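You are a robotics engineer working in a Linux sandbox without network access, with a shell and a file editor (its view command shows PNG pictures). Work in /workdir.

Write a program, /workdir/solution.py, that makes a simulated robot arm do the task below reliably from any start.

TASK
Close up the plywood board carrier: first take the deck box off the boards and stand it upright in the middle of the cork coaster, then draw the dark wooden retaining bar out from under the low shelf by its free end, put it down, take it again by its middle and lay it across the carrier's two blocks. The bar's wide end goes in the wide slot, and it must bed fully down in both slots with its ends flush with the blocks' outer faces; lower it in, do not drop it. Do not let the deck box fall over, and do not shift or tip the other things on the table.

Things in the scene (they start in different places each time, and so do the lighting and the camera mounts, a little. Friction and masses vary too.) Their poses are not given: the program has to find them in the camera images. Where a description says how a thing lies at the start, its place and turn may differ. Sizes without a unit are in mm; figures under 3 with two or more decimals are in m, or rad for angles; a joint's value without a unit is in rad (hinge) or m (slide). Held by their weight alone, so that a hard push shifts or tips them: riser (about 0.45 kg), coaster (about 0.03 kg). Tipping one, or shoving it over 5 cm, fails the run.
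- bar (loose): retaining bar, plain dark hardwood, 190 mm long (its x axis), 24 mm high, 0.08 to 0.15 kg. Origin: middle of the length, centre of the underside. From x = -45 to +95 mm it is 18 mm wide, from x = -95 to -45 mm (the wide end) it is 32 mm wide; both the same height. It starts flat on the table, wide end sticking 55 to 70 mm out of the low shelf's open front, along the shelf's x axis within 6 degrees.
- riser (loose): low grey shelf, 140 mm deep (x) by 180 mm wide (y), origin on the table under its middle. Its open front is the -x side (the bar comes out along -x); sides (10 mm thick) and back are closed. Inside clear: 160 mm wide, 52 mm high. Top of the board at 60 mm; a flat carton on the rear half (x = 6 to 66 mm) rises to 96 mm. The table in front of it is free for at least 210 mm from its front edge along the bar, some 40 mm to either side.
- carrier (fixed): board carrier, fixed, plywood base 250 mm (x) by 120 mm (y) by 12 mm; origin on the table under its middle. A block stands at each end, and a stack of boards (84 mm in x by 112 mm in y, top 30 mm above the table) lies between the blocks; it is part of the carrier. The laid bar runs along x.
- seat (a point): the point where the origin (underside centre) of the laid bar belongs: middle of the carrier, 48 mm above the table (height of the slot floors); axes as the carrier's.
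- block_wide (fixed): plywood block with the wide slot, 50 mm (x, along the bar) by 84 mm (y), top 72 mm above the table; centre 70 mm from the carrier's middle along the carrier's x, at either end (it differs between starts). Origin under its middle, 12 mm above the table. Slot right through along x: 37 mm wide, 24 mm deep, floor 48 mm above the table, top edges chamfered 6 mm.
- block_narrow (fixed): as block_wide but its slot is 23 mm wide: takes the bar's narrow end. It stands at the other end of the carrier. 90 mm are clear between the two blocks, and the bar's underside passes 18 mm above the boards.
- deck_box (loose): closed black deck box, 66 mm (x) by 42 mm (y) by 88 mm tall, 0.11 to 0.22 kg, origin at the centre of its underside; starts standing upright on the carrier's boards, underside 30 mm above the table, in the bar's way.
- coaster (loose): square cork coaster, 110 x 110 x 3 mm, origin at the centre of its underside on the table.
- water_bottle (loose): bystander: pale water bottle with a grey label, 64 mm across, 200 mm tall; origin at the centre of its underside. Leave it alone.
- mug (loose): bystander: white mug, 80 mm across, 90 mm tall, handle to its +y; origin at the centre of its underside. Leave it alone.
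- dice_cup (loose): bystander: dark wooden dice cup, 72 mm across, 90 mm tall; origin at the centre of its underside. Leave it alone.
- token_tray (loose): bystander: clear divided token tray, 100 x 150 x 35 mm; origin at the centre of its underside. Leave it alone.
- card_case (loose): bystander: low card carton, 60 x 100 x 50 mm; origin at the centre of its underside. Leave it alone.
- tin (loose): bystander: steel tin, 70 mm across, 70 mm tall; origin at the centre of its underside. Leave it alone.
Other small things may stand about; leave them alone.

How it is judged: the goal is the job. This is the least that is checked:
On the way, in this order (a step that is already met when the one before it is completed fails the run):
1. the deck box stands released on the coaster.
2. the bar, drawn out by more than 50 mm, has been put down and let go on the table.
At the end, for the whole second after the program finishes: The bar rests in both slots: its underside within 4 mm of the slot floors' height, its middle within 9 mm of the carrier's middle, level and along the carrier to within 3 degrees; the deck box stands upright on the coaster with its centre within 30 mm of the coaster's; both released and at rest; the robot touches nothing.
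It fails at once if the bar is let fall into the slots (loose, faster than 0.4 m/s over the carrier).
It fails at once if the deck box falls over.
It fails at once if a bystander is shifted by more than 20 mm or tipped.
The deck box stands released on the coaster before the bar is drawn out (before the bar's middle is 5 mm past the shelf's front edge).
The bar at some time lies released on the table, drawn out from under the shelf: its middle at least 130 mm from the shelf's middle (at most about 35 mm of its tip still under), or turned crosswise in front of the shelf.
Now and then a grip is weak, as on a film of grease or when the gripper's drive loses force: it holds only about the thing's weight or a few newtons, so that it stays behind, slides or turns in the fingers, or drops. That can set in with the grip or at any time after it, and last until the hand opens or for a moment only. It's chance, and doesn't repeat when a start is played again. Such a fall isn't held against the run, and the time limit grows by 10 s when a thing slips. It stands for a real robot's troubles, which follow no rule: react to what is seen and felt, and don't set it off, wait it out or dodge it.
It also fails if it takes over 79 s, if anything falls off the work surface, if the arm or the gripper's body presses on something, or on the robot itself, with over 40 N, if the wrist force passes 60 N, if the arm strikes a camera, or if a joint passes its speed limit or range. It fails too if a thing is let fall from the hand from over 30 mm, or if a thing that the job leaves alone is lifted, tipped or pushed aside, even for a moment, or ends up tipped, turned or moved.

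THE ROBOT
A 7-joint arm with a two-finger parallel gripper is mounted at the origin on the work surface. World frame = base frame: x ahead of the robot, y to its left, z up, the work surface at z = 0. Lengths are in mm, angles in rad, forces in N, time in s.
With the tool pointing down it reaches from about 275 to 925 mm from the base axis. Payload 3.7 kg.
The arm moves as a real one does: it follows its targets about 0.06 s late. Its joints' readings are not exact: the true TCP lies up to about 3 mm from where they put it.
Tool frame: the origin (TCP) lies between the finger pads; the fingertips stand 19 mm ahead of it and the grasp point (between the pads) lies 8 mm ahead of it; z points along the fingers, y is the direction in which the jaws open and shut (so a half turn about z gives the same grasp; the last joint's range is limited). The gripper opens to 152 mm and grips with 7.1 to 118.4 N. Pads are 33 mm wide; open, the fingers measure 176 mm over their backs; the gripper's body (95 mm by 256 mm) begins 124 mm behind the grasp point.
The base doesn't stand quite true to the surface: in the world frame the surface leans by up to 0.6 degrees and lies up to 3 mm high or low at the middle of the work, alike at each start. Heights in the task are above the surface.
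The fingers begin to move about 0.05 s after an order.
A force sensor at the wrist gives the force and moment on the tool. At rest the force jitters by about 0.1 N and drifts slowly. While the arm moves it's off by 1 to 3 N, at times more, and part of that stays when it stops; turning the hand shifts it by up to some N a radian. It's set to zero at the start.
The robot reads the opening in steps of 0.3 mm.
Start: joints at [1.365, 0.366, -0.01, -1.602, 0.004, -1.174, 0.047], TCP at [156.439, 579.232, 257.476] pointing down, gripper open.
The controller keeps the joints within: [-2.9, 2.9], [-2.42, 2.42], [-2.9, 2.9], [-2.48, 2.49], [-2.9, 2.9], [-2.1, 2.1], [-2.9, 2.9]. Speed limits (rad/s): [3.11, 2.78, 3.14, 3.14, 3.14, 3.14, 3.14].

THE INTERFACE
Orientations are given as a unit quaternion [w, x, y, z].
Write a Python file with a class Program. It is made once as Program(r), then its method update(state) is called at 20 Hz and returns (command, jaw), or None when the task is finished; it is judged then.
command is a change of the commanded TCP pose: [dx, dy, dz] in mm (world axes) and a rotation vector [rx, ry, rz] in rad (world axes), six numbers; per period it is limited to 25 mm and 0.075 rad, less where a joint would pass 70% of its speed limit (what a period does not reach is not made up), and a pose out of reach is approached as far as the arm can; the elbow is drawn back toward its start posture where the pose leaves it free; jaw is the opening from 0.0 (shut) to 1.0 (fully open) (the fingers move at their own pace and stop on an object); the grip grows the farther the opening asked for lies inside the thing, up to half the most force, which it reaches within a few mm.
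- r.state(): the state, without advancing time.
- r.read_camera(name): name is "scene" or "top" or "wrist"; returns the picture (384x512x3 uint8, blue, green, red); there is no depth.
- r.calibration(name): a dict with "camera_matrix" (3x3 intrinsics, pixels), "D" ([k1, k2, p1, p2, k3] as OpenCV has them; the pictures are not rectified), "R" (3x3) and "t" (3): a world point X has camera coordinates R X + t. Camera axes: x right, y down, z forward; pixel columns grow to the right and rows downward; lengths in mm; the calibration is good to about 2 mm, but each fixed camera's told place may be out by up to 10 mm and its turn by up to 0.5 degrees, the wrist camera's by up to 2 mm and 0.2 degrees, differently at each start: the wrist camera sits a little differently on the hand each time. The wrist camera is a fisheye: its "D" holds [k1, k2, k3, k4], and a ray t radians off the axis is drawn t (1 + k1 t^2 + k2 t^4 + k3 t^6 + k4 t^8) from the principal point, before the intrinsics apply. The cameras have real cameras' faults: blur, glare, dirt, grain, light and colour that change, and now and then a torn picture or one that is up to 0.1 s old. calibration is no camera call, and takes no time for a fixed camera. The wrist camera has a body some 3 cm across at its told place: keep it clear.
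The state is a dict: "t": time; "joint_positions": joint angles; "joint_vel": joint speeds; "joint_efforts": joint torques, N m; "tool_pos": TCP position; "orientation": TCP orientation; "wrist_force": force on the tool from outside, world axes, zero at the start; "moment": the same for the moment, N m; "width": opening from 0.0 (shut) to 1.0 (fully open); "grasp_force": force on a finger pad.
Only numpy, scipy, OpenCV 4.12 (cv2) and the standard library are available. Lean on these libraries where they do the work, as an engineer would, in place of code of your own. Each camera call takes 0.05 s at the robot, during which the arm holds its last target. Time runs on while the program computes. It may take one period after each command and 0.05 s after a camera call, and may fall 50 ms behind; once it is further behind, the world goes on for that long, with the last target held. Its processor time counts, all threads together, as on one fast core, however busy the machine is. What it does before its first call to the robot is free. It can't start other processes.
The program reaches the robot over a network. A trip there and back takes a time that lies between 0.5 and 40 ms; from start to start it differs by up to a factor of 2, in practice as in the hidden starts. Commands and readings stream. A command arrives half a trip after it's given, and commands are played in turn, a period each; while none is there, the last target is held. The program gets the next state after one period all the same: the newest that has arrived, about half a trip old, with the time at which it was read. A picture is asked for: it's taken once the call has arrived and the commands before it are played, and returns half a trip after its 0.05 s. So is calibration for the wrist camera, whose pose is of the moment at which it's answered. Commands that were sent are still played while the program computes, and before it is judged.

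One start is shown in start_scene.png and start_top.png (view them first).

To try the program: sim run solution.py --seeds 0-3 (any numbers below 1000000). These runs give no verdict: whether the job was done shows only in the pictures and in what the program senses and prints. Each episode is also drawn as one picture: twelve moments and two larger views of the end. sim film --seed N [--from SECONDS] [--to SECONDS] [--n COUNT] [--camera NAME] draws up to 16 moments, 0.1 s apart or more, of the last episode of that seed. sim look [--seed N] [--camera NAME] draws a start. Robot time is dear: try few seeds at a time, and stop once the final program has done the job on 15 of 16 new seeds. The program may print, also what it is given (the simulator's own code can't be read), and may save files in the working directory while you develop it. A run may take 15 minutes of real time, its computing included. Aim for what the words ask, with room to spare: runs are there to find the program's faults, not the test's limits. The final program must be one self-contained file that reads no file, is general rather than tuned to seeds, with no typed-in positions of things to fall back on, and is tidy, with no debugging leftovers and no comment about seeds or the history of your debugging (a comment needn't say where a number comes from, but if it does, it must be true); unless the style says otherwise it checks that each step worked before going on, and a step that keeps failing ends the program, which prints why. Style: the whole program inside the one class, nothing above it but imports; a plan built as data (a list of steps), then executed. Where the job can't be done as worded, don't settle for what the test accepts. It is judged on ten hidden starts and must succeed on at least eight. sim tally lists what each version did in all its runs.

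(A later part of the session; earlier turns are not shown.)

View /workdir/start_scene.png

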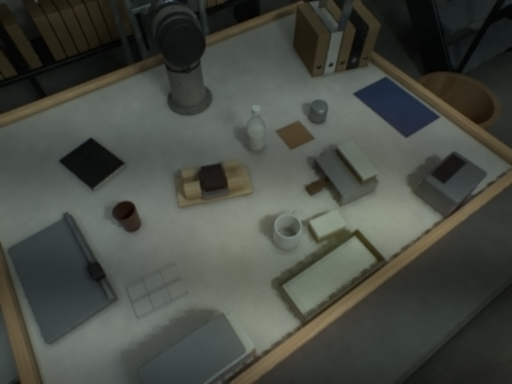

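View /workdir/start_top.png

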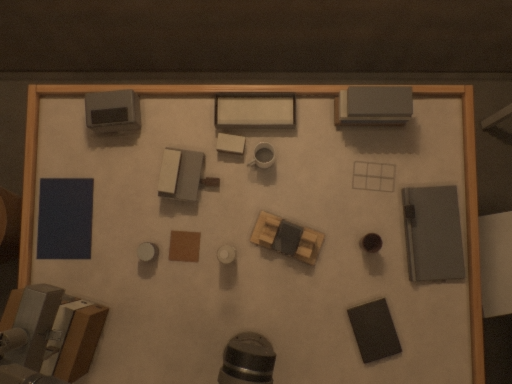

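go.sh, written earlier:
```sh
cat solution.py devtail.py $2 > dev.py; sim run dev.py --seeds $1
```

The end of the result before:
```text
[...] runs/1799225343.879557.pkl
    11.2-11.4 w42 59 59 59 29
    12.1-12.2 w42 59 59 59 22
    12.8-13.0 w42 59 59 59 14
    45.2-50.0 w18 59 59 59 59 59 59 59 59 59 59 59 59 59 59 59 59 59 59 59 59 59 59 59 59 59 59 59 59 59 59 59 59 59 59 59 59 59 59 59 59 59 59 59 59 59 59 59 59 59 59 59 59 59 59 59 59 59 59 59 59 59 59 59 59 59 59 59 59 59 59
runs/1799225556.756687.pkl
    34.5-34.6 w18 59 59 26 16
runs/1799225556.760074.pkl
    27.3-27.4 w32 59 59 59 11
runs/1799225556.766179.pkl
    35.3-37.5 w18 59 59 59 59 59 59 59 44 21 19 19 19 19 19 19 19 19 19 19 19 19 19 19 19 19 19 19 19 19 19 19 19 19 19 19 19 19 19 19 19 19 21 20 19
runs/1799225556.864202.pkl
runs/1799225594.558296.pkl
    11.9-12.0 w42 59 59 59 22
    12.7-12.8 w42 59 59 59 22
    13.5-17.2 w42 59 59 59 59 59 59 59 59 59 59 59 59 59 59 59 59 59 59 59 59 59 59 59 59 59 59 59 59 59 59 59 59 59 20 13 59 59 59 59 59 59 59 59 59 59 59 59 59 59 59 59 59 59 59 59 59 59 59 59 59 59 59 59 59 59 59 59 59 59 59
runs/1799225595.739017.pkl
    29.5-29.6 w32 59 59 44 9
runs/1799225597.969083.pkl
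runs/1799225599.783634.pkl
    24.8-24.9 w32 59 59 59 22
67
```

```bash
cd /workdir; wc -l solution.py; sed -n 1,480p solution.py
```

```bash
cd /workdir; sed -n 480,1000p solution.py; cat ed.py go.sh
```

```text
1008 solution.py
import itertools
from types import SimpleNamespace

import cv2
import numpy as np
from scipy import ndimage, optimize
from scipy.spatial.transform import Rotation


class Program:
    """Stands the deck box on the coaster, draws the bar out and lays it in the carrier's slots.

    The fixed cameras find the things roughly; the wrist camera then fits edge models to them.
    A pose is (x, y, z, yaw, pitch, roll) in mm and rad. The hand's pose has zero pitch when it
    points down, and its yaw is that of the tool's x axis, the side on which the camera sits.
    """

    class Setback(Exception):
        """A step did not work."""

    # Shapes are lists of cuboids (x0, x1, y0, y1, z0, z1) in the thing's own frame.
    BAR = [(-95, -45, -16, 16, 0, 24), (-45, 95, -9, 9, 0, 24)]
    BOX = [(-33, 33, -21, 21, 0, 88)]
    COASTER = [(-55, 55, -55, 55, 0, 3)]
    SHELF = [(-70, 70, -90, -80, 0, 52), (-70, 70, 80, 90, 0, 52), (60, 70, -80, 80, 0, 52),
             (-70, 70, -90, 90, 52, 60), (6, 66, -75, 75, 60, 96)]
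    # The carrier's wide slot is at -x, like the bar's wide end; a step stands for each chamfer.
    CARRIER = [(-125, 125, -60, 60, 0, 12), (-42, 42, -56, 56, 12, 30),
               (-95, -45, -42, 42, 12, 48), (45, 95, -42, 42, 12, 48),
               (-95, -45, 18.5, 42, 48, 66), (-95, -45, -42, -18.5, 48, 66),
               (-95, -45, 24.5, 42, 66, 72), (-95, -45, -42, -24.5, 66, 72),
               (45, 95, 11.5, 42, 48, 66), (45, 95, -42, -11.5, 48, 66),
               (45, 95, 17.5, 42, 66, 72), (45, 95, -42, -17.5, 66, 72)]
    BOTTLE = [(0, 32), (128, 31), (148, 25), (168, 13), (200, 13)]   # (height, radius)
    SEAT = 48                 # height of the slot floors

    STROKE = 152
    REACH = (275, 925)
    WRIST_RANGE = 2.7         # of the hand's yaw about the direction in which the arm reaches
    BODY = (47.5, 128)        # half size of the gripper's body
    BODY_ABOVE_TCP = 116
    TRAVEL_HEIGHT = 250       # of the TCP: the fingertips pass over the bottle
    CARRY_HEIGHT = 59         # of a carried thing's underside, over open table
    CLUTTER_HEIGHT = 95       # assumed for whatever is seen but not recognised
    FULL_GRIP, LIGHT_GRIP = 59.2, 10   # N
    # Where the TCP holds a thing, in the thing's frame. The bar balances 12 mm off its middle.
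    BOX_GRIP = (0, 0, 68)
    END_GRIP = (-76, 0, 25)
    MIDDLE_GRIP = (-11, 0, 25)

    PERIOD = 0.05
    LAG = 0.15                # from a command to its effect in the readings
    TRIES = 4
    CELL = 4.0                # plan pictures: mm per pixel, corner and size
    PLAN_ORIGIN = (100.0, -760.0)
    PLAN_SIZE = (220, 380)

    def __init__(self, r):
        self.r = r
        cv2.setNumThreads(1)
        # The bar's short edges count extra, and colour rather than brightness tells it from its shadow.
        self.models = {"bar": self.edge_model(self.BAR, (5, 1.5, 5), gains=(0.28, 0.6)),
                       "box": self.edge_model(self.BOX, 5), "coaster": self.edge_model(self.COASTER, 8),
                       "shelf": self.edge_model(self.SHELF, 10), "carrier": self.edge_model(self.CARRIER, 8)}
        self.lenses = {}
        self.poses = {}       # latest pose of each thing
        self.views = []       # wrist pictures in which the things stand as they do now
        self.bottles = []     # the bottle's place, and any other place that looks nearly as much like it
        self.marks = None     # plan picture: distance to anything unknown that shows on the table
        self.clutter = None   # the same without shadows and flat things
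        self.trail = []       # where the thing last taken has been since, if the hand held it
        self.held = None
        self.state = self.target = self.mount = None
        self.opening = self.STROKE
        # Each step: its name, its action, and the step to go back to if it fails with nothing in the hand.
        self.plan = [
            ("survey the table", self.survey, "survey the table"),
            ("find the box", self.find_box, "find the box"),
            ("take the box", self.take_box, "find the box"),
            ("stand the box on the coaster", self.stand_box, "find the box"),
            ("check the box", self.check_box, "find the box"),
            ("find the bar's end", self.find_bar_end, "find the bar's end"),
            ("take the bar's end", self.take_bar_end, "find the bar's end"),
            ("draw the bar out", self.draw_bar, "find the bar's end"),
            ("check the draw", self.check_draw, "find the bar's end"),
            ("find the bar", self.find_bar, "find the bar"),
            ("take the bar's middle", self.take_bar_middle, "find the bar"),
            ("lay the bar", self.lay_bar, "find the bar"),
            ("check the bar", self.check_bar, "find the bar"),
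        ]
        self.commands = self.execute()

    def update(self, state):
        self.state = state
        if self.target is None:
            self.target = self.hand()
            cal = self.r.calibration("wrist")
            turn = np.transpose(cal["R"])
            self.mount = self.to_local(self.target, -turn @ cal["t"]), self.axes(self.target).T @ turn
        command = next(self.commands, None)
        return None if command is None else (command, self.opening / self.STROKE)

    def execute(self):
        names = [name for name, _, _ in self.plan]
        failures = dict.fromkeys(names, 0)
        index, failed = 0, False
        while index < len(self.plan):
            name, action, fallback = self.plan[index]
            try:
                if failed:
                    failed = False
                    yield from self.back_off()
                yield from action()
                index += 1
            except self.Setback as setback:
                failures[name] += 1
                print(f"{self.state['t']:.1f} s: could not {name}: {setback}")
                if failures[name] == self.TRIES:
                    print(f"Giving up: '{name}' failed {self.TRIES} times.")
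                    return
                failed = True
                if not self.held:
                    index = names.index(fallback)
        print(f"Done at {self.state['t']:.1f} s.")

    def require(self, condition, problem):
        if not condition:
            raise self.Setback(problem)

    # ---------------------------------------------------------------- steps

    def survey(self):
        """Find everything with the fixed cameras, then correct their places with the wrist camera."""
        fixed = [self.make_view(name, np.mean([self.r.read_camera(name) for _ in range(2)], 0),
                                self.r.calibration(name)) for name in ("top", "scene")]
        coaster = self.find_coaster(*fixed)
        carrier = self.find_carrier(fixed, coaster)
        shelf, bar = self.find_shelf(fixed, [(carrier, 130), (coaster, 70)])
        bottles = self.find_bottles(fixed, [(carrier, 90), (coaster, 80), (shelf, 100)])

        yaw = self.nearest_yaw(carrier[3] + np.pi / 2, carrier, around=0)
        yield from self.move([self.target + self.pose(0, 0, 50)], settle=False)
        self.views = []
        yield from self.look_at(coaster, (yaw + self.target[3]) / 2, height=self.TRAVEL_HEIGHT + 40)
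        yield from self.look_at(carrier, yaw, aside=100 * np.sign(self.target[1] - carrier[1]))
        coaster_score, self.poses["coaster"] = self.fit("coaster", self.views, coaster, 36, 0.1, keep=1)
        carrier_score, self.poses["carrier"] = self.fit("carrier", self.views, carrier, 36, 0.08, keep=1)
        self.require(coaster_score > 0.35 and carrier_score > 0.25, "the coaster or the carrier is not in sight")

        shift = (self.poses["coaster"] - coaster + self.poses["carrier"] - carrier) * self.pose(0.5, 0.5)
        for view in fixed:
            self.shift_view(view, shift[:3])
        self.poses.update(shelf=shelf + shift, bar=bar + shift, box=self.poses["carrier"] + self.pose(0, 0, 30))
        self.bottles = [bottle + shift[:2] for bottle in bottles]
        self.marks, self.clutter = self.map_clutter(*fixed)

    def find_box(self):
        if self.views:
            self.screen(["carrier"])
            score, box = self.fit("box", self.views, self.poses["box"], 36, np.pi / 2, keep=3)
        else:
            yield from self.look_twice(self.poses["box"])
            score, box = self.locate_box()
        self.require(score > (0.46 if box[2] < 15 else 0.3), "no upright box is in sight")
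        self.poses["box"] = box

    def take_box(self):
        grip = self.choose_grip(self.poses["box"], self.BOX_GRIP)
        self.opening = 120
        yield from self.travel(grip + self.pose(0, 0, 75))
        self.take_picture()
        if not self.trail:
            self.measure_carrier()
        self.screen(["carrier"])
        _, box = self.fit("box", self.views, self.poses["box"], 21, np.pi / 2, keep=3)
        score, self.poses["box"] = self.refine("box", self.views[-1:], box)
        self.require(score > 0.3, "the box is not in sight")
        exact = self.grip_pose(self.poses["box"], self.BOX_GRIP, grip[3])
        if np.linalg.norm((exact - grip)[:2]) > 8 or abs(exact[3] - grip[3]) > 0.15:
            exact = self.choose_grip(self.poses["box"], self.BOX_GRIP)
            yield from self.move([exact + self.pose(0, 0, 75)])
        yield from self.move_jaws(80, 300)
        yield from self.grasp("box", exact, 42)

    def stand_box(self):
        coaster = self.poses["coaster"]
        options = [self.pose(*coaster[:2], coaster[2] + 3 - self.held.offset[2], self.target[3] + turn)
                   for turn in self.span(np.pi / 2, 0.1)]
        goal = min(options, key=lambda hand: abs(hand[3] - self.target[3]) + 100 * (not self.wrist_allows(hand))
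                   + 0.2 * max(0, 35 - self.body_gap(hand[None])[0]))
        self.require(self.body_gap(goal[None])[0] > 5, "the bottle stands too near the coaster")
        yield from self.carry(goal, self.CARRY_HEIGHT)
        touched = yield from self.set_down(goal, self.box_sag())
        if touched and abs(self.hand()[2] - goal[2]) < 6:
            coaster[2] += self.hand()[2] - goal[2]
        yield from self.release(76, coaster[2] + 3)

    def check_box(self):
        yield from self.look_twice(self.poses["box"], then=self.poses["bar"])
        score, box = self.fit("box", self.views, self.poses["box"], 15, 0.2)
        if score < 0.35 or np.linalg.norm((box - self.poses["coaster"])[:2]) > 15:
            raise self.Setback("the box does not stand in the middle of the coaster")
        self.poses["box"], self.trail = box, []
        self.poses["shelf"][2] = self.poses["bar"][2] = self.poses["coaster"][2]

    def find_bar_end(self):
        if not self.views:
            yield from self.look_twice(self.poses["bar"])
        score, shelf = self.fit("shelf", self.views, self.poses["shelf"], 15, 0.08)
        self.require(score > 0.2, "the shelf is not in sight")
        self.poses["shelf"] = shelf
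        self.locate_bar(trust_first=not self.trail)

    def take_bar_end(self):
        yield from self.take_bar(self.END_GRIP, 32)

    def draw_bar(self):
        path = self.plan_draw()
        level, lift = self.hand()[2], self.pose(0, 0, 7)
        yield from self.move([self.target + lift], speed=50, settle=False)
        yield from self.move([hand + lift for hand in path], speed=110, turn_speed=0.6, settle=False)
        yield from self.wait(0.15)
        self.held.light = self.grip_is_firm()
        yield from self.descend(np.r_[self.target[:2], level, self.target[3:]], creep=7, speed=20)
        yield from self.release(56, self.poses["coaster"][2])

    def check_draw(self):
        yield from self.rise()
        yield from self.look_at(self.poses["bar"], self.target[3], height=190)
        self.locate_bar(trust_first=True)
        self.require(self.under_shelf(self.poses["bar"]) < 0, "the bar is still under the shelf")

    def find_bar(self):
        if not self.views:
            yield from self.look_twice(self.poses["bar"])
            self.locate_bar()

    def take_bar_middle(self):
        yield from self.take_bar(self.MIDDLE_GRIP, 18)

    def take_bar(self, point, width):
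        grip = self.choose_grip(self.poses["bar"], point)
        self.opening = 90
        yield from self.travel(np.r_[grip[:2], max(130, grip[2] + 60), grip[3:]])
        self.take_picture()
        self.screen(["shelf", "box", "carrier"])
        score, self.poses["bar"] = self.fit("bar", self.views[-1:], self.poses["bar"], 9, 0.05)
        self.require(score > 0.2, "the bar is not in sight")
        yield from self.move_jaws(width + 26, 300)
        yield from self.grasp("bar", self.grip_pose(self.poses["bar"], point, grip[3]), width)

    def lay_bar(self):
        carrier = self.poses["carrier"]
        goal = self.hand_for(carrier + self.pose(0, 0, self.SEAT))
        self.require(self.body_gap(goal[None])[0] > 5, "the bottle stands too near the carrier")
        yield from self.carry(goal, 102)
        yield from self.settle()

        # Bar and carrier are measured in one picture, so the camera's own errors cancel.
        self.views = []
        view = self.take_picture()
        score, bar = self.fit("bar", [view], self.held_pose(view.hand), 15, 0, free=(0, 1))
        if score > 0.25:
            view.screens = {"bar": bar}
            _, seen = self.refine("carrier", [view], carrier, free=(0, 1))
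            goal[:2] = (view.hand + seen - bar)[:2]
        yield from self.set_down(goal, speed=40)
        if self.hand()[2] > goal[2] + 14:
            self.held.refusals += 1
            if self.held.refusals == 2:
                carrier[3] += np.pi      # the slots must be the other way round
            raise self.Setback("the bar has not gone into the slots")
        yield from self.release(50, carrier[2] + self.SEAT)

    def check_bar(self):
        carrier = self.poses["carrier"]
        yield from self.rise()
        yield from self.look_at(carrier, self.target[3], height=200)
        self.screen(["carrier"])
        score, bar = self.fit("bar", self.views, carrier + self.pose(0, 0, self.SEAT), 18, 0.15)
        self.views[0].screens = {"bar": bar}
        _, carrier = self.refine("carrier", self.views, carrier)
        along, across, _ = self.to_local(carrier, bar[:3])
        self.poses["bar"] = bar
        self.require(score > 0.25 and abs(along) < 5 and abs(across) < 4.5 and abs(self.wrap(bar[3] - carrier[3])) < 0.05,
                     "the bar does not lie flush in both slots")

    def locate_box(self):
        """The box near where it was last known, standing on the table or on the carrier's boards."""
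        self.screen(["carrier", "shelf"])
        guess = self.poses["box"]
        levels = [self.poses["coaster"][2] + 1]
        if self.gap_to_thing(complex(*guess[:2]), "carrier", slice(1)) < 30:
            levels.append(self.poses["carrier"][2] + 30)
        return max((self.fit("box", self.views, self.pose(*guess[:2], level, guess[3]), 60, np.pi / 2, keep=2)
                    for level in levels), key=lambda fit: fit[0])

    def bar_guesses(self):
        """Where the bar may be, likeliest first, each with how far (mm, rad) it may be out."""
        yield self.poses["bar"], 21, 0.2
        for pose in self.trail[::-1][:5]:
            yield pose, 21, 0.2
        darkness, warmth = self.plan_view(self.views[-1], 24)
        brown = np.clip(darkness / 0.8, 0, 1) * np.clip(warmth / 0.25, 0, 1)
        brown *= (np.linalg.norm(self.plan_points() - self.poses["bar"][:2], axis=1) < 280).reshape(self.PLAN_SIZE)
        for _, pose in self.match_patch([(brown, (0, 95))], (95, 12), 0.12, 2):
            yield pose, 27, 0.15
            yield pose + self.pose(0, 0, 0, np.pi), 27, 0.15

    def locate_bar(self, trust_first=False):
        """Fit the bar, lying on the table or on the carrier."""
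        self.screen(["shelf", "box", "carrier"])
        table, carrier = self.poses["coaster"][2], self.poses["carrier"][2]
        best = 0, None
        for guess, reach, swing in self.bar_guesses():
            gap = self.gap_to_thing(complex(*guess[:2]), "carrier", slice(1))
            for level in [table] * int(gap > -10) + [carrier + self.SEAT, carrier + 72] * int(gap < 10):
                score, bar = self.fit("bar", self.views, self.pose(*guess[:2], level, guess[3]), reach, swing)
                shown = len(self.visible_edges("bar", bar, self.views[-1])[0])
                best = max(best, (score * min(1, shown / 50), bar), key=lambda fit: fit[0])
            if trust_first and best[0] > 0.3:
                break
        self.require(best[0] > 0.2, "the bar is not in sight")
        self.poses["bar"] = best[1]

    # ---------------------------------------------------------------- handling

    def grip_pose(self, thing, point, yaw):
        """The hand's pose for holding `thing` at `point`, with the yaw nearest to `yaw`."""
        return self.pose(*self.to_world(thing, point), yaw + self.wrap(thing[3] - yaw, np.pi))

    def choose_grip(self, thing, point):
        grip = self.grip_pose(thing, point, self.nearest_yaw(thing[3], thing, around=self.target[3]))
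        self.require(self.body_gap(grip[None])[0] > 5, "the bottle is in the gripper's way")
        return grip

    def grasp(self, name, grip, width):
        if (yield from self.descend(grip, creep=7)):
            self.require(self.hand()[2] < grip[2] + 5, "the fingers have met something on the way down")
            yield from self.move([self.target + self.pose(0, 0, 3)], speed=30)
        for attempt in itertools.count(1):
            yield from self.move_jaws(width + 5, 100)
            yield from self.move_jaws(width - 8, 45)
            yield from self.wait(0.2)
            self.require(abs(self.width() - width) < 4, f"the jaws shut to {self.width():.0f} mm instead of {width}")
            if self.grip_is_firm():
                break
            self.require(attempt < self.TRIES, "the grip stays weak")
            print(f"{self.state['t']:.1f} s: the grip is weak; gripping again")
            self.opening = width + 5
            yield from self.wait(0.25)
        hand, thing = self.hand(), self.poses[name]
        self.trail = [thing]
        self.held = SimpleNamespace(name=name, width=self.width(), source=hand, light=False, refusals=0,
                                    offset=self.to_local(hand, thing[:3]) * (1, 0, 1),
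                                    yaw=np.pi * round((thing[3] - hand[3]) / np.pi))

    def grip_is_firm(self):
        return self.state["grasp_force"] > 0.9 * self.FULL_GRIP

    def held_pose(self, hand=None):
        hand = self.hand() if hand is None else hand
        return self.pose(*self.to_world(hand, self.held.offset), hand[3] + self.held.yaw)

    def box_sag(self):
        """How far the held box has slid down in the fingers; 0 unless it clearly has."""
        self.views = []
        view = self.take_picture()
        expected, shifts = self.held_pose(view.hand), self.grid(self.span(10, 2), [-1, 1])
        rough = [self.search("box", [view], expected - self.pose(0, 0, drop), shifts, [0])[0] for drop in range(0, 40, 4)]
        score, seen = self.refine("box", [view], max(rough, key=lambda fit: fit[0])[1], free=(0, 1, 2))
        sag = expected[2] - seen[2]
        return sag if score > 0.4 and sag > 14 else 0

    def hand_for(self, thing):
        """The hand's pose that brings the held thing to the pose `thing`."""
        yaw = self.nearest_yaw(thing[3] - self.held.yaw, thing, around=self.target[3], period=2 * np.pi)
        return self.pose(*self.to_world(self.pose(*thing[:3], yaw), -self.held.offset), yaw)

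    def carry(self, goal, hover):
        """Lift the held thing, check the grip and bring it above `goal`, its underside at least `hover` high."""
        held = self.held
        held.light, self.opening = False, held.width - 8
        path = self.plan_carry(goal, hover)
        fresh = np.linalg.norm((self.target - held.source)[:3]) < 12 and not held.refusals
        lift = self.move([np.r_[self.target[:2], path[0][2], self.target[3:]]], speed=130, settle=False)
        for command in lift:
            yield command
            if fresh and not self.grip_is_firm():
                break
        yield from self.wait(0.15)
        sag = self.box_sag() if held.name == "box" else 0
        if fresh and (sag > 0 or not self.grip_is_firm()):
            yield from self.set_down(held.source, sag)
            yield from self.release(held.width + 14, self.trail[0][2])
            yield from self.grasp(held.name, held.source, round(held.width))
            raise self.Setback("the grip gave way on lifting, so it was renewed")
        yield from self.move(path, speed=200, turn_speed=1.1, settle=False)
        yield from self.wait(0.2)

    def set_down(self, goal, sag=0, speed=120):
        """Lower the held thing until it rests, at about the hand pose `goal`; True if that is felt.

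        A firm grip is lightened, so that a thing which meets support early slides in it and is not rammed."""
        self.held.light = self.grip_is_firm()
        return (yield from self.descend(goal - self.pose(0, 0, 7), 9, goal[2] + 4 + sag, speed))

    def release(self, opening, level):
        """Let go of the held thing, which rests at the height `level`."""
        self.poses[self.held.name] = np.r_[self.held_pose()[:2], level, self.held_pose()[3:]]
        self.held, self.views = None, []
        yield from self.move_jaws(self.width() + 4, 50)
        yield from self.move_jaws(opening, 150)
        yield from self.wait(0.1)

    def back_off(self):
        """Take the load off the hand after a setback, and open it if it holds nothing."""
        yield from self.wait(0.2)
        if not self.held:
            self.views = []
            yield from self.move_jaws(max(self.opening, self.width() + 16), 150)
        if np.linalg.norm(self.state["wrist_force"]) > 8:
            yield from self.move([self.hand() + self.pose(0, 0, 8)], speed=60, guard=False)

    # ---------------------------------------------------------------- motion

    def hand(self):
        w, x, y, z = self.state["orientation"]
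        upright = Rotation.from_quat([x, y, z, w]) * Rotation.from_euler("x", np.pi)
        pose = np.r_[self.state["tool_pos"], upright.as_euler("ZYX")]
        bearing = np.arctan2(pose[1], pose[0])
        pose[3] = bearing + self.wrap(pose[3] - bearing)
        return pose

    def width(self):
        return self.state["width"] * self.STROKE

    def wrist_allows(self, hand):
        return abs(hand[3] - np.arctan2(hand[1], hand[0])) < self.WRIST_RANGE

    def nearest_yaw(self, yaw, place, around, period=np.pi):
        """Of the yaws that equal `yaw` but for `period`, the one nearest `around` that the wrist allows."""
        bearing = np.arctan2(place[1], place[0])
        options = yaw + period * (round((bearing - yaw) / period) + np.arange(-2, 3))
        return min(options, key=lambda option: abs(option - around)
                   + 100 * max(0, abs(option - bearing) - self.WRIST_RANGE))

    def step_to(self, pose):
        """One period's command."""
        turn = Rotation.from_euler("ZYX", pose[3:]) * Rotation.from_euler("ZYX", self.target[3:]).inv()
        command = np.r_[pose[:3] - self.target[:3], turn.as_rotvec()]
        self.target = pose.copy()
        yield command
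        if self.held:
            self.watch_grip()

    def watch_grip(self):
        held = self.held
        if self.width() < held.width - 4:
            self.poses[held.name], self.held = self.trail[-1].copy(), None
            raise self.Setback(f"the {held.name} has slipped out of the fingers")
        if np.linalg.norm((self.held_pose() - self.trail[-1])[:2]) > 30:
            self.trail.append(self.held_pose())
        if held.light:
            change = np.clip(0.004 * (self.state["grasp_force"] - self.LIGHT_GRIP), -0.04, 0.04)
            self.opening = np.clip(self.opening + change, held.width - 0.4, held.width + 0.5)

    def wait(self, seconds):
        for _ in range(round(seconds / self.PERIOD)):
            yield from self.step_to(self.target)

    def move_jaws(self, opening, speed):
        steps = int(abs(opening - self.opening) / speed / self.PERIOD) + 1
        for self.opening in np.linspace(self.opening, opening, steps + 1)[1:]:
            yield from self.step_to(self.target)

    def move(self, waypoints, speed=330, turn_speed=1.2, settle=True, guard=True):
        """Pass smoothly through hand poses."""
        knots = np.array([self.target, *waypoints])
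        legs = np.diff(knots, axis=0)
```

```text
        legs = np.diff(knots, axis=0)
        times = np.r_[0, np.cumsum(np.maximum(np.linalg.norm(legs[:, :3], axis=1) / speed,
                                              np.linalg.norm(legs[:, 3:], axis=1) / turn_speed) + 1e-6)]
        blend = 7 if speed > 140 else 4
        clock = np.arange(-blend // 2, times[-1] / self.PERIOD + blend // 2 + 1) * self.PERIOD
        track = np.transpose([np.interp(clock, times, column) for column in knots.T])
        for pose in ndimage.uniform_filter1d(track, blend, axis=0, mode="nearest")[1:]:
            yield from self.step_to(pose)
            self.require(not guard or np.linalg.norm(self.state["wrist_force"]) < 15, "the hand has run into something")
        if settle:
            yield from self.settle()

    def settle(self):
        recent = []
        while len(recent) < 5 or (len(recent) < 16 and np.ptp(recent[-3:], axis=0).max() > 0.45):
            yield from self.step_to(self.target)
            recent.append(self.hand()[:4] * (1, 1, 1, 200))

    def descend(self, goal, creep, slow_from=0, speed=200):
        """Go down to `goal`, creeping below the height `slow_from`; True if support stops the hand first.

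        The arm is stiff and its joints stick when they reverse, so it goes down in one slowing motion,
        giving way to any push from the side, and ends with its target where it really is."""
        rest, pace, touched = np.array(self.state["wrist_force"]), 0, False
        aside = (goal - self.target) * self.pose(1, 1, 0, 1)
        while not touched and self.hand()[2] - self.LAG * pace / 2 > goal[2]:
            ahead = min(self.hand()[2] - self.LAG * pace, self.target[2] + 4) - max(goal[2], slow_from)
            pace = min(np.clip(4.5 * ahead, creep, speed), pace + 30)
            push = self.state["wrist_force"] - rest
            give = np.clip(0.08 * (push[:2] - np.clip(push[:2], -3, 3)), -0.6, 0.6)
            yield from self.step_to(self.target + 0.3 * aside + self.pose(*give, -pace * self.PERIOD))
            aside *= 0.7
            touched = self.state["wrist_force"][2] - rest[2] > (3.5 if pace < 30 else 6)
        yield from self.step_to(np.r_[self.hand()[:3] + (0, 0, 1.5), self.target[3:]])
        return touched

    def travel(self, goal):
        """Bring the empty hand to `goal`, above the height of all things on the way."""
        start, end = self.target.copy(), goal.copy()
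        straight = np.linspace(start, end, 12)
        if min(start[2], end[2]) >= 125 and self.hand_gap(straight).min() > 25:
            yield from self.move([goal])
            return
        for height in (145, self.TRAVEL_HEIGHT):
            start[2], end[2] = max(start[2], height), max(end[2], height)
            if self.hand_gap(np.linspace(start, end, 12)).min() > 25:
                break
        if start[2] > self.target[2]:
            start[2] += 15
        yield from self.move([start, end, goal])

    def rise(self):
        """Go straight up, clear of what was put down, and open the fingers out of the camera's way."""
        self.views = []
        yield from self.move([np.r_[self.target[:2], max(self.target[2], 140), self.target[3:]]], speed=250, settle=False)
        self.opening = 120

    def look_at(self, thing, yaw, height=TRAVEL_HEIGHT, aside=0):
        above = self.pose(*thing[:2], height, yaw)
        yield from self.travel(self.pose(*self.to_world(above, (0, aside, 0) - self.mount[0] * (1, 1, 0)), yaw))
        self.take_picture()

    def look_twice(self, thing, then=None):
        """Two fresh wrist pictures from different places, for depth."""
        yield from self.rise()
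        yield from self.look_at(thing, self.target[3], aside=0 if then is not None else 45)
        if then is None:
            yield from self.look_at(thing, self.target[3], aside=-45)
        else:
            yield from self.look_at(self.pose(*self.to_world(then, (-90, 0, 0))),
                                    self.nearest_yaw(then[3], then, around=self.target[3]))

    # ---------------------------------------------------------------- clearance and paths

    @staticmethod
    def gap_to_rectangle(points, centre, yaw, half_size):
        """Distance of points (x + iy) from a rectangle; negative inside."""
        local = (points - centre) * np.exp(-1j * yaw)
        dx, dy = abs(local.real) - half_size[0], abs(local.imag) - half_size[1]
        return np.hypot(np.maximum(dx, 0), np.maximum(dy, 0)) + np.minimum(np.maximum(dx, dy), 0)

    def gap_to_thing(self, points, name, solids):
        pose = self.poses[name]
        return np.min([self.gap_to_rectangle(points, complex(*self.to_world(pose, solid.mean(1))[:2]), pose[3],
                                             np.ptp(solid, axis=1) / 2)
                       for solid in self.models[name].solids[solids]], 0)

    def read_plan(self, plan, points):
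        cells = [(points.real - self.PLAN_ORIGIN[0]) / self.CELL, (points.imag - self.PLAN_ORIGIN[1]) / self.CELL]
        return ndimage.map_coordinates(plan, cells, order=1, mode="nearest")

    def bottle_gap(self, poses, half_size, lowest):
        """Clearance from the bottle of a rectangle at each pose, whose underside is at `lowest`."""
        radius = np.interp(lowest - 10, *np.transpose(self.BOTTLE)) + 2
        gaps = [self.gap_to_rectangle(complex(*bottle), poses[..., 0] + 1j * poses[..., 1], poses[..., 3], half_size)
                - radius for bottle in self.bottles]
        return np.where(lowest > self.BOTTLE[-1][0] + 15, 999, np.min(gaps, 0) if gaps else -999)

    def body_gap(self, hands):
        return self.bottle_gap(hands, self.BODY, hands[..., 2] + self.BODY_ABOVE_TCP)

    def hand_gap(self, hands):
        return np.minimum(self.body_gap(hands), self.bottle_gap(hands, (20, self.opening / 2 + 25), hands[..., 2] - 19))

    def under_shelf(self, bar):
        """How far the bar reaches in under the shelf; negative when it is clear."""
        outline = self.to_world(bar, self.models["bar"].points)
        return -self.gap_to_thing(outline[:, 0] + 1j * outline[:, 1], "shelf", slice(3, 4)).min()

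    def heights_near(self, points, margin):
        """Height of the tallest thing within `margin` of each point, the held thing apart."""
        layers = [(self.read_plan(self.clutter, points) < margin + 4) * self.CLUTTER_HEIGHT]
        layers += [(abs(points - complex(*bottle)) < margin + 44) * self.BOTTLE[-1][0] for bottle in self.bottles]
        for name, solids, top in (("carrier", slice(2, 4), 72), ("shelf", slice(3, 4), 96), ("box", slice(1), 91)):
            if name != self.held.name:
                layers.append((self.gap_to_thing(points, name, solids) < margin) * top)
        return np.max(layers, 0)

    def plan_carry(self, goal, hover):
        """Waypoints from above the hand to above `goal` that keep the held thing low and over open table."""
        start, end = self.target * self.pose(1, 1, 0, 1), goal * self.pose(1, 1, 0, 1)
        across = self.pose(start[1] - end[1], end[0] - start[0]) / (np.linalg.norm((end - start)[:2]) + 100)
        share, aside, turned = self.grid([0.25, 0.5, 0.75], self.span(300, 25), [0.1, 0.5, 0.9]).T[..., None]
        via = start + share * (end - start) + aside * across
        via[:, 3:4] = start[3] + turned * (end[3] - start[3])
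        tracks = np.concatenate([np.linspace(start, via, 20, False, axis=1), np.linspace(via, end, 21, axis=1)], 1)

        length, width = (95, 16) if self.held.name == "bar" else (33, 21)
        footprint = np.r_[self.grid(np.linspace(-length, length, 9) + self.held.offset[0], [-width, width]),
                          self.grid([-17, 17], [-width - 12, width + 12])] @ [1, 1j]
        points = tracks[..., :1] + 1j * tracks[..., 1:2] + np.exp(1j * tracks[..., 3:4]) * footprint
        legs = np.diff(tracks, axis=1, prepend=tracks[:, :1])
        strides = np.maximum(np.linalg.norm(legs[..., :2], axis=2), 180 * abs(legs[..., 3]))
        run = np.cumsum(strides, 1)
        below = self.heights_near(points, np.minimum(6 + 0.2 * run, 16)[..., None]).max(2)
        heights = np.maximum(below + 12, self.CARRY_HEIGHT)
        heights[:, -1] = np.maximum(heights[:, -1], hover)
        ramps = 0.8 * np.maximum(0, abs(run[:, :, None] - run[:, None]) - 20)
        heights = (heights[:, None] - ramps).max(2)
        tracks[..., 2] = heights - self.held.offset[2]

        radius = np.linalg.norm(tracks[..., :2], axis=2)
        cost = (strides * (1 + (heights - self.CARRY_HEIGHT) / 60 + 1.5 * (below > 0))).sum(1)
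        cost += 40 * np.maximum(0, 25 - self.body_gap(tracks).min(1))
        cost += 20 * (np.maximum(0, self.REACH[0] + 60 - radius) + np.maximum(0, radius - self.REACH[1] + 100)).max(1)
        return list(tracks[cost.argmin()])

    def plan_draw(self):
        """Hand waypoints that bring the bar clear of the shelf: straight out, or swung past what is in the way."""
        shelf, bar, hand = self.poses["shelf"], self.held_pose(), self.target
        grip = -np.linalg.norm(self.held.offset[:2])
        pull, aside, turn = self.grid([0, 25, 50], self.span(100, 20), self.span(1.5, 0.15)).T
        start, heading = complex(*hand[:2]), np.exp(1j * bar[3])
        tip = self.to_local(shelf, self.to_world(bar, (95, 0, 0)))[1]
        tail = complex(*shelf[:2]) + np.exp(1j * shelf[3]) * (-84 - 12 * abs(np.sin(turn)) + 1j * (tip + aside))
        via, end = start - pull * heading, tail - (95 - grip) * heading * np.exp(1j * turn)
        share = np.linspace(0, 1, 13)
        places = np.c_[(start + via) / 2, via[:, None] + (end - via)[:, None] * share]
        turns = turn[:, None] * np.r_[0, share]

        def swept(points, steps=slice(None)):
            return places[:, steps, None] + (heading * np.exp(1j * turns[:, steps, None])) * np.array(points)

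        def hands(points, turns):
            return np.stack(np.broadcast_arrays(points.real, points.imag, hand[2], hand[3] + turns), -1)

        wood = swept([x - grip + side * (16j if x <= -45 else 9j)
                      for x in (-95, -70, -45, -20, 5, 30, 50, 70, 95) for side in (1, -1)])
        finger = np.array([x + y for x in (17, -17) for y in (42j, -42j)])
        middle = self.MIDDLE_GRIP[0] - grip
        fingers = np.c_[swept(finger, slice(2, None)).reshape(len(turn), -1), swept(finger + middle, slice(-1, None))[:, 0]]
        both = np.c_[wood.reshape(len(turn), -1), fingers]
        track = np.concatenate([hands(places, turns), hands(swept([middle], slice(-1, None))[..., 0], turns[:, -1:])], 1)
        gaps = np.min([self.gap_to_thing(wood, "shelf", slice(0, 3)).min((1, 2)),
                       self.gap_to_thing(fingers, "shelf", slice(3, 4)).min(1),
                       self.gap_to_thing(both, "coaster", slice(1)).min(1) + 6,
                       self.gap_to_thing(both, "carrier", slice(1)).min(1),
                       *(abs(both - complex(*bottle)).min(1) - 45 for bottle in self.bottles),
                       self.body_gap(track).min(1) - 8], 0)
        crowding = np.maximum(0, 15 - self.read_plan(self.marks, both))
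        cost = (np.maximum(0, 18 - gaps) + 0.3 * crowding.max(1) + 3 * crowding.mean(1) + 3 * abs(turn) + 0.02 * abs(aside)
                + 100 * (gaps < 4) + 100 * (abs(hand[3] + turn - np.angle(end)) > self.WRIST_RANGE))
        best = cost.argmin()
        self.require(cost[best] < 100, "there is no room to draw the bar out")
        return [self.pose(via[best].real, via[best].imag, hand[2], hand[3]),
                self.pose(end[best].real, end[best].imag, hand[2], hand[3] + turn[best])]

    def map_clutter(self, top, scene):
        """Distances to whatever shows edges from above, other than the known things and the bar's lane.

        The second map leaves out edges that both fixed cameras see alike on the table's plane."""
        points = self.plan_points()
        pixels = self.project(top, np.c_[points, np.zeros(len(points))]).reshape(*self.PLAN_SIZE, 2)
        edges = cv2.blur(np.linalg.norm(cv2.remap(top.gradients[0], pixels, None, cv2.INTER_LINEAR), axis=2), (3, 3))
        above, aside = (np.stack([slope for layer in self.plan_view(view, 0)
                                  for slope in np.gradient(cv2.GaussianBlur(layer, None, 1.3))], -1) for view in (top, scene))
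        common, total = (cv2.blur(product.sum(2), (5, 5)) for product in (2 * above * aside, above ** 2 + aside ** 2))
        busy = edges > 0.007 + 1.8 * np.median(edges[40:180, 70:310])
        places, bar = (points @ [1, 1j]).reshape(self.PLAN_SIZE), self.poses["bar"]
        busy &= self.gap_to_rectangle(places, complex(*self.to_world(bar, (-135, 0, 0))[:2]), bar[3], (110, 42)) > 0
        for name, solid in (("coaster", 0), ("carrier", 0), ("shelf", 3)):
            busy &= self.gap_to_thing(places, name, slice(solid, solid + 1)) > 16
        return [self.CELL * ndimage.distance_transform_edt(
                    ~ndimage.binary_closing(ndimage.binary_opening(cells, np.ones((2, 2))), iterations=4))
                for cells in (busy, busy & (common < 0.7 * total))]

    # ---------------------------------------------------------------- geometry

    @staticmethod
    def pose(x, y, z=0.0, yaw=0.0, pitch=0.0, roll=0.0):
        return np.array([x, y, z, yaw, pitch, roll], float)

    @staticmethod
    def axes(pose):
        return Rotation.from_euler("ZYX", pose[3:]).as_matrix()

    def to_world(self, pose, points):
        return np.asarray(points, float) @ self.axes(pose).T + pose[:3]

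    def to_local(self, pose, points):
        return (np.asarray(points, float) - pose[:3]) @ self.axes(pose)

    @staticmethod
    def wrap(angle, period=2 * np.pi):
        return (angle + period / 2) % period - period / 2

    @staticmethod
    def grid(*ranges):
        return np.stack(np.meshgrid(*ranges, indexing="ij"), -1).reshape(-1, len(ranges))

    @staticmethod
    def span(half, step):
        n = int(half / step + 1e-6)
        return step * np.arange(-n, n + 1.0)

    @staticmethod
    def edge_model(shape, spacing, gains=(1, 1)):
        """Points along a shape's convex edges, their directions, and the weights of brightness and warmth."""
        solids = np.array(shape, float).reshape(-1, 3, 2)
        points, tangents = [], []
        for solid, axis in itertools.product(solids, range(3)):
            a, b = (axis + 1) % 3, (axis + 2) % 3
            n = max(1, round(np.ptp(solid[axis]) / np.broadcast_to(spacing, 3)[axis]))
            along = solid[axis, 0] + (np.arange(n) + 0.5) / n * np.ptp(solid[axis])
            around = np.zeros((4, 3))
            around[:, [a, b]] = list(itertools.product((-0.2, 0.2), repeat=2))
            for u, v, s in itertools.product(solid[a], solid[b], along):
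                point = np.zeros(3)
                point[[axis, a, b]] = s, u, v
                probes = (point + around)[:, None]
                if ((probes > solids[..., 0]) & (probes < solids[..., 1])).all(2).any(1).sum() == 1:
                    points.append(point)
                    tangents.append(np.eye(3)[axis])
< truncated lines 254-277 >
... map_v) = self.lenses[name]
        image = cv2.remap(np.float32(image), map_u, map_v, cv2.INTER_CUBIC, borderMode=cv2.BORDER_REPLICATE)
        middle = image[100:280:4, 100:-100:4].reshape(-1, 3)
        table = middle[np.argsort(middle[:, 1])[len(middle) // 2:len(middle) * 9 // 10]].mean(0)
        log = np.log(np.maximum(image, 0) / np.maximum(table, 1) + 0.08)
        tone = cv2.transform(log, np.float32([[0.25, 0.5, 0.25], [-1, 0, 1]]))
        gradients = []
        for sigma in (0.8, 1.8):
            smooth = cv2.GaussianBlur(tone, None, sigma)
            gradients.append(cv2.merge([cv2.Sobel(smooth, -1, *order, scale=(0.6 + sigma / 2) / 8)
                                        for order in ((1, 0), (0, 1))]))
        last_row = 256 if name == "wrist" else 380     # the gripper's body fills the rest
        usable = np.uint8((map_u > 3) & (map_u < 508) & (map_v > 3) & (map_v < last_row))
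        turn, shift = np.array(cal["R"], float), np.array(cal["t"], float).ravel()
        return SimpleNamespace(tone=tone, gradients=gradients, usable=usable, eye=-turn.T @ shift,
                               matrix=pinhole @ np.c_[turn, shift], screens={})

    def take_picture(self):
        """Add a wrist picture, with the fingers masked out, to the current views."""
        cal = self.r.calibration("wrist")
        view = self.make_view("wrist", self.r.read_camera("wrist"), cal)
        turn = np.transpose(cal["R"]) @ self.mount[1].T
        view.hand = np.r_[view.eye - turn @ self.mount[0], Rotation.from_matrix(turn).as_euler("ZYX")]
        for side in (1, -1):
            corners = [(x, side * (self.width() / 2 + y), z) for x in (-19, 19)
                       for y, z in ((-2, -21), (14, -21), (-2, 22), (28, 50), (10, 100), (28, 100))]
            outline = cv2.convexHull(np.int32(self.project(view, self.to_world(view.hand, corners))))
            cv2.fillConvexPoly(view.usable, outline, 0)
        self.views.append(view)
        return view

    def screen(self, names):
        """Tell the current views which things may hide others."""
        for view in self.views:
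            view.screens = {name: self.poses[name] for name in names}

    @staticmethod
    def project(view, points):
        rays = points @ view.matrix[:, :3].T + view.matrix[:, 3]
        return np.float32(rays[..., :2] / rays[..., 2:])

    def normals(self, view, points, tangents):
        along = self.project(view, points + tangents) - self.project(view, points)
        return along[..., ::-1] * np.float32([1, -1]) / (np.linalg.norm(along, axis=-1, keepdims=True) + 1e-9)

    @staticmethod
    def edge_strength(view, pixels, normals, coarse, gains=(1, 1)):
        """How clearly (0 to 1) the picture has an edge with the given normal at each pixel."""
        g = cv2.remap(view.gradients[coarse], pixels, None, cv2.INTER_LINEAR) * np.float32(gains * 2)
        nu, nv = normals[..., 0], normals[..., 1]
        across = cv2.magnitude(g[..., 0] * nu + g[..., 2] * nv, g[..., 1] * nu + g[..., 3] * nv)
        along = cv2.magnitude(g[..., 0] * nv - g[..., 2] * nu, g[..., 1] * nv - g[..., 3] * nu)
        strength = np.maximum(across - along, 0)
        return strength / (strength + 0.06) * cv2.remap(view.usable, pixels, None, cv2.INTER_NEAREST)

    def visible_edges(self, name, pose, view):
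        """The model's edge points that the view shows, and their normals in the picture."""
        model = self.models[name]
        points = self.to_world(pose, model.points)
        shown = cv2.remap(view.usable, self.project(view, points)[None], None, cv2.INTER_NEAREST)[0] > 0
        for other, where in {**view.screens, name: pose}.items():
            shown &= ~self.hidden(points, view.eye, other, where)
        return model.points[shown], self.normals(view, points[shown], model.tangents[shown] @ self.axes(pose).T)

    def search(self, name, views, guess, shifts, turns, keep=1):
        """The best few (score, pose) among `guess` shifted along its own axes and turned."""
        offsets = np.c_[shifts, np.zeros(len(shifts))] @ self.axes(self.pose(0, 0, 0, guess[3])).T
        found = []
        for turn in turns:
            pose = guess + self.pose(0, 0, 0, turn)
            total, count = np.zeros(len(offsets)), 1
            for view in views:
                points, normals = (part[::2] for part in self.visible_edges(name, pose, view))
                if len(points):
                    pixels = self.project(view, self.to_world(pose, points) + offsets[:, None])
                    total += self.edge_strength(view, pixels, normals, True, self.models[name].gains).sum(1)
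                    count += len(points)
            best = total.argmax()
            found.append((total[best] / count, pose + self.pose(*offsets[best])))
        scores = np.array([score for score, _ in found])
        peaks = np.flatnonzero(scores == ndimage.maximum_filter1d(scores, 3))
        return [found[i] for i in peaks[np.argsort(-scores[peaks])][:keep]]

    def refine(self, name, views, guess, free=(0, 1, 3)):
        """Score and pose after adjusting the `free` parts of a guess so that model and pictures agree."""
        free, gains = list(free), self.models[name].gains
        unit = np.array([1, 1, 1, 0.012, 0.012, 0.03])[free]
        pose, score = guess.copy(), 0.0
        for coarse in (True, False):
            edges = [(view, *self.visible_edges(name, pose, view)) for view in views]
            edges = [edge for edge in edges if len(edge[1])]
            count = sum(len(edge[1]) for edge in edges)
            if count < 20:
                return 0.0, guess

            def misfit(change):
                trial = pose.copy()
                trial[free] += change * unit
                turn = self.axes(trial)
                return -sum(self.edge_strength(view, self.project(view, points @ turn.T + trial[:3])[None],
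                                               normals, coarse, gains).sum() for view, points, normals in edges) / count

            simplex = np.vstack([np.zeros(len(free)), np.eye(len(free)) * (2.0 if coarse else 0.8)])
            result = optimize.minimize(misfit, simplex[0], method="Nelder-Mead", options=dict(
                initial_simplex=simplex, xatol=0.4 if coarse else 0.1, fatol=1.0, maxfev=120))
            pose[free] += result.x * unit
            score = -result.fun
        return score, pose

    def fit(self, name, views, guess, reach, swing, free=(0, 1, 3), keep=2):
        """Score and pose of a thing that is within `reach` mm and `swing` rad of a guess."""
        shifts = self.grid(self.span(reach, 3), self.span(reach, 3))
        turns = self.span(swing, 4.5 / np.abs(self.models[name].points[:, :2]).max())
        rough = self.search(name, views, guess, shifts, turns, keep)
        return max((self.refine(name, views, pose, free) for _, pose in rough), key=lambda fit: fit[0])

    def measure_carrier(self):
        """Fit the carrier both ways round, which tells the wide slot from the narrow one."""
        self.screen(["box"])
        fits = [self.refine("carrier", self.views, self.poses["carrier"] + self.pose(0, 0, 0, turn), free=(0, 1, 2, 3))
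                for turn in (0, np.pi)]
        self.poses["carrier"] = max(fits, key=lambda fit: fit[0])[1]
        self.poses["coaster"][2] = self.poses["carrier"][2]
        self.poses["box"][2] = self.poses["carrier"][2] + 30

    # ---------------------------------------------------------------- the fixed cameras

    def plan_points(self):
        return self.grid(*(origin + self.CELL * np.arange(n) for origin, n in zip(self.PLAN_ORIGIN, self.PLAN_SIZE)))

    def plan_view(self, view, height):
        """Darkness and warmth against the table nearby, on a level plane; rows run along x."""
        points = self.plan_points()
        pixels = self.project(view, np.c_[points, np.full(len(points), height)]).reshape(*self.PLAN_SIZE, 2)
        plan = cv2.remap(view.tone, pixels, None, cv2.INTER_LINEAR, borderMode=cv2.BORDER_REPLICATE)
        plan -= cv2.resize(ndimage.median_filter(plan[::8, ::8], size=(11, 11, 1)), self.PLAN_SIZE[::-1])
        return -plan[..., 0], plan[..., 1]

    def open_places(self, taken):
        """Which plan points are within reach and outside the circles (pose, radius) in `taken`."""
        points = self.plan_points()
        radius = np.linalg.norm(points, axis=1)
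        free = (radius > self.REACH[0]) & (radius < self.REACH[1])
        for centre, size in taken:
            free &= np.linalg.norm(points - centre[:2], axis=1) > size
        return free

    def peaks(self, scores, count):
        """Indices of the highest plan points, well apart."""
        points, scores, found = self.plan_points(), scores.copy(), []
        for _ in range(count):
            found.append(scores.argmax())
            scores[np.linalg.norm(points - points[found[-1]], axis=1) < 50] = -1
        return found

    def match_patch(self, layers, half_size, step, count, taken=()):
        """The best few (score, pose) of a rectangle that stands out from its surroundings.

        Each layer is a plan picture and the range of |x| within the rectangle where it should be high."""
        n = int((np.hypot(*half_size) + 20) / self.CELL)
        cells = self.grid(self.span(n, 1), self.span(n, 1)) * self.CELL
        turns = np.arange(0, np.pi / 2 if half_size[0] == half_size[1] else np.pi, step)
        maps = np.zeros((len(turns), np.prod(self.PLAN_SIZE)), np.float32)
        for response, turn in zip(maps, turns):
            local = np.abs(cells @ self.axes(self.pose(0, 0, 0, turn))[:2, :2])
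            for image, (start, end) in layers:
                inside = (local[:, 0] >= start) & (local[:, 0] < end) & (local[:, 1] < half_size[1])
                rim = (local < np.add(half_size, 18)).all(1) & ~inside
                kernel = (inside / inside.sum() - rim / rim.sum()).reshape(2 * n + 1, -1)
                response += cv2.filter2D(image, -1, np.float32(kernel)).ravel()
        points, scores = self.plan_points(), np.where(self.open_places(taken), maps.max(0), -1)
        return [(scores[i], self.pose(*points[i], 0, turns[maps[:, i].argmax()])) for i in self.peaks(scores, count)]

    @staticmethod
    def shift_view(view, shift):
        """Correct a camera's told place by `shift`."""
        view.eye = view.eye + shift
        view.matrix[:, 3] -= view.matrix[:, :3] @ shift

    def find_coaster(self, top, scene):
        """The warm square on which both fixed cameras agree; it also brings them into line."""
        options = []
        warmth = np.clip((self.plan_view(top, 3)[1] - 0.05) / 0.25, 0, 1)
        for weight, guess in self.match_patch([(warmth, (0, 55))], (55, 55), 0.17, 3):
            above = self.fit("coaster", [top], guess, 6, 0.1, keep=1)
            aside = self.fit("coaster", [scene], guess, 45, 0.1, keep=1)
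            options.append((weight + above[0] + aside[0], above[1], aside[1]))
        _, above, aside = max(options, key=lambda option: option[0])
        self.shift_view(scene, (above - aside)[:3])
        return above

    def find_carrier(self, views, coaster):
        """The rectangle with two warm ends and a dark middle."""
        darkness, warmth = self.plan_view(views[0], 25)
        layers = [(np.clip((warmth - 0.05) / 0.25, 0, 1), (45, 125)), (np.clip(darkness - warmth, 0, 0.8), (0, 42))]
        shifts = self.grid(self.span(12, 4), self.span(12, 4))
        options = [(weight, *self.search("carrier", views, guess, shifts, self.span(0.12, 0.04))[0])
                   for weight, guess in self.match_patch(layers, (125, 60), 0.13, 2, [(coaster, 100)])]
        return self.refine("carrier", views, max(options, key=lambda option: option[0] + 2 * option[1])[2])[1]

    def find_shelf(self, views, taken):
        """The shelf and the bar: a dark brown stub with the shelf's outline behind it."""
        brown = np.mean([np.clip(darkness / 0.6, 0, 1) * np.clip(warmth / 0.25, 0, 1)
                         for darkness, warmth in (self.plan_view(view, 15) for view in views)], 0)
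        shifts, options = self.grid(self.span(15, 5), self.span(55, 5)), []
        for weight, stub in self.match_patch([(brown, (0, 27))], (27, 16), 0.26, 5, taken):
            for turn in np.r_[self.span(0.4, 0.1), np.pi + self.span(0.4, 0.1)]:
                guess = stub + self.pose(0, 0, 0, turn)
                guess[:3] = self.to_world(guess, (102, 0, 0))
                score, shelf = self.search("shelf", views, guess, shifts, [0])[0]
                options.append((score + 0.2 * weight, shelf, stub))
        _, shelf, stub = max(options, key=lambda option: option[0])
        shelf = self.refine("shelf", views, shelf)[1]
        bar = self.pose(*stub[:2], 0, shelf[3])
        bar[:3] = self.to_world(bar, (67, 0, 0))
        return shelf, bar

    def bottle_outline(self, view, places, grow, steep):
        """How well the bottle's outline, widened by `grow`, fits a view at each place.

        From above the outline is the rims of body and cap; from the side it is the flanks."""
        sight = (places - view.eye[:2]) @ [1, 1j]
        side = 1j * (sight / abs(sight))[:, None]
        if steep:
            ring = side * np.exp(2j * np.pi * np.arange(16) / 16)
            rim, height = np.c_[(31 + grow) * ring, 14 * ring[:, ::2]], np.repeat([115, 200], [16, 8])
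            along, rise = 1j * rim / abs(rim), 0
        else:
            height = np.tile([25, 45, 65, 85, 105, 125, 140, 152, 164, 180, 190, 198], 2)
            below, at, above = (np.repeat([1, -1], 12) * (np.interp(height + dz, *np.transpose(self.BOTTLE)) + grow)
                                for dz in (-4, 0, 4))
            rim, along, rise = side * at, side * (above - below) / 8, 1
        points = np.stack(np.broadcast_arrays(places[:, :1] + rim.real, places[:, 1:] + rim.imag, height), -1)
        tangents = np.stack(np.broadcast_arrays(along.real, along.imag, rise), -1)
        strength = self.edge_strength(view, self.project(view, points), self.normals(view, points, tangents), False)
        return np.minimum(strength / 0.2, 1).mean(1)

    def find_bottles(self, views, taken):
        """Pale things with the bottle's outline in both fixed cameras and no edges just outside it."""
        places = self.plan_points()
        darkness = cv2.blur(self.plan_view(views[0], 115)[0], (11, 11)).ravel()
        near = ~self.open_places([(centre, size + 250) for centre, size in taken])
        free = self.open_places([*taken, (self.target, 130)]) & near & (darkness < 0.3)
        scores = np.zeros(len(places), np.float32)
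        for view, steep in zip(views, (True, False)):
s=open('solution.py').read()
def sub(a,b,new):
    global s
    i=s.index(a); j=s.index(b,i); s=s[:i]+new+s[j:]
def rep(a,b):
    global s
    assert a in s,a; s=s.replace(a,b)
def save(): open('solution.py','w').write(s)
cat solution.py devtail.py $2 > dev.py; sim run dev.py --seeds $1
```

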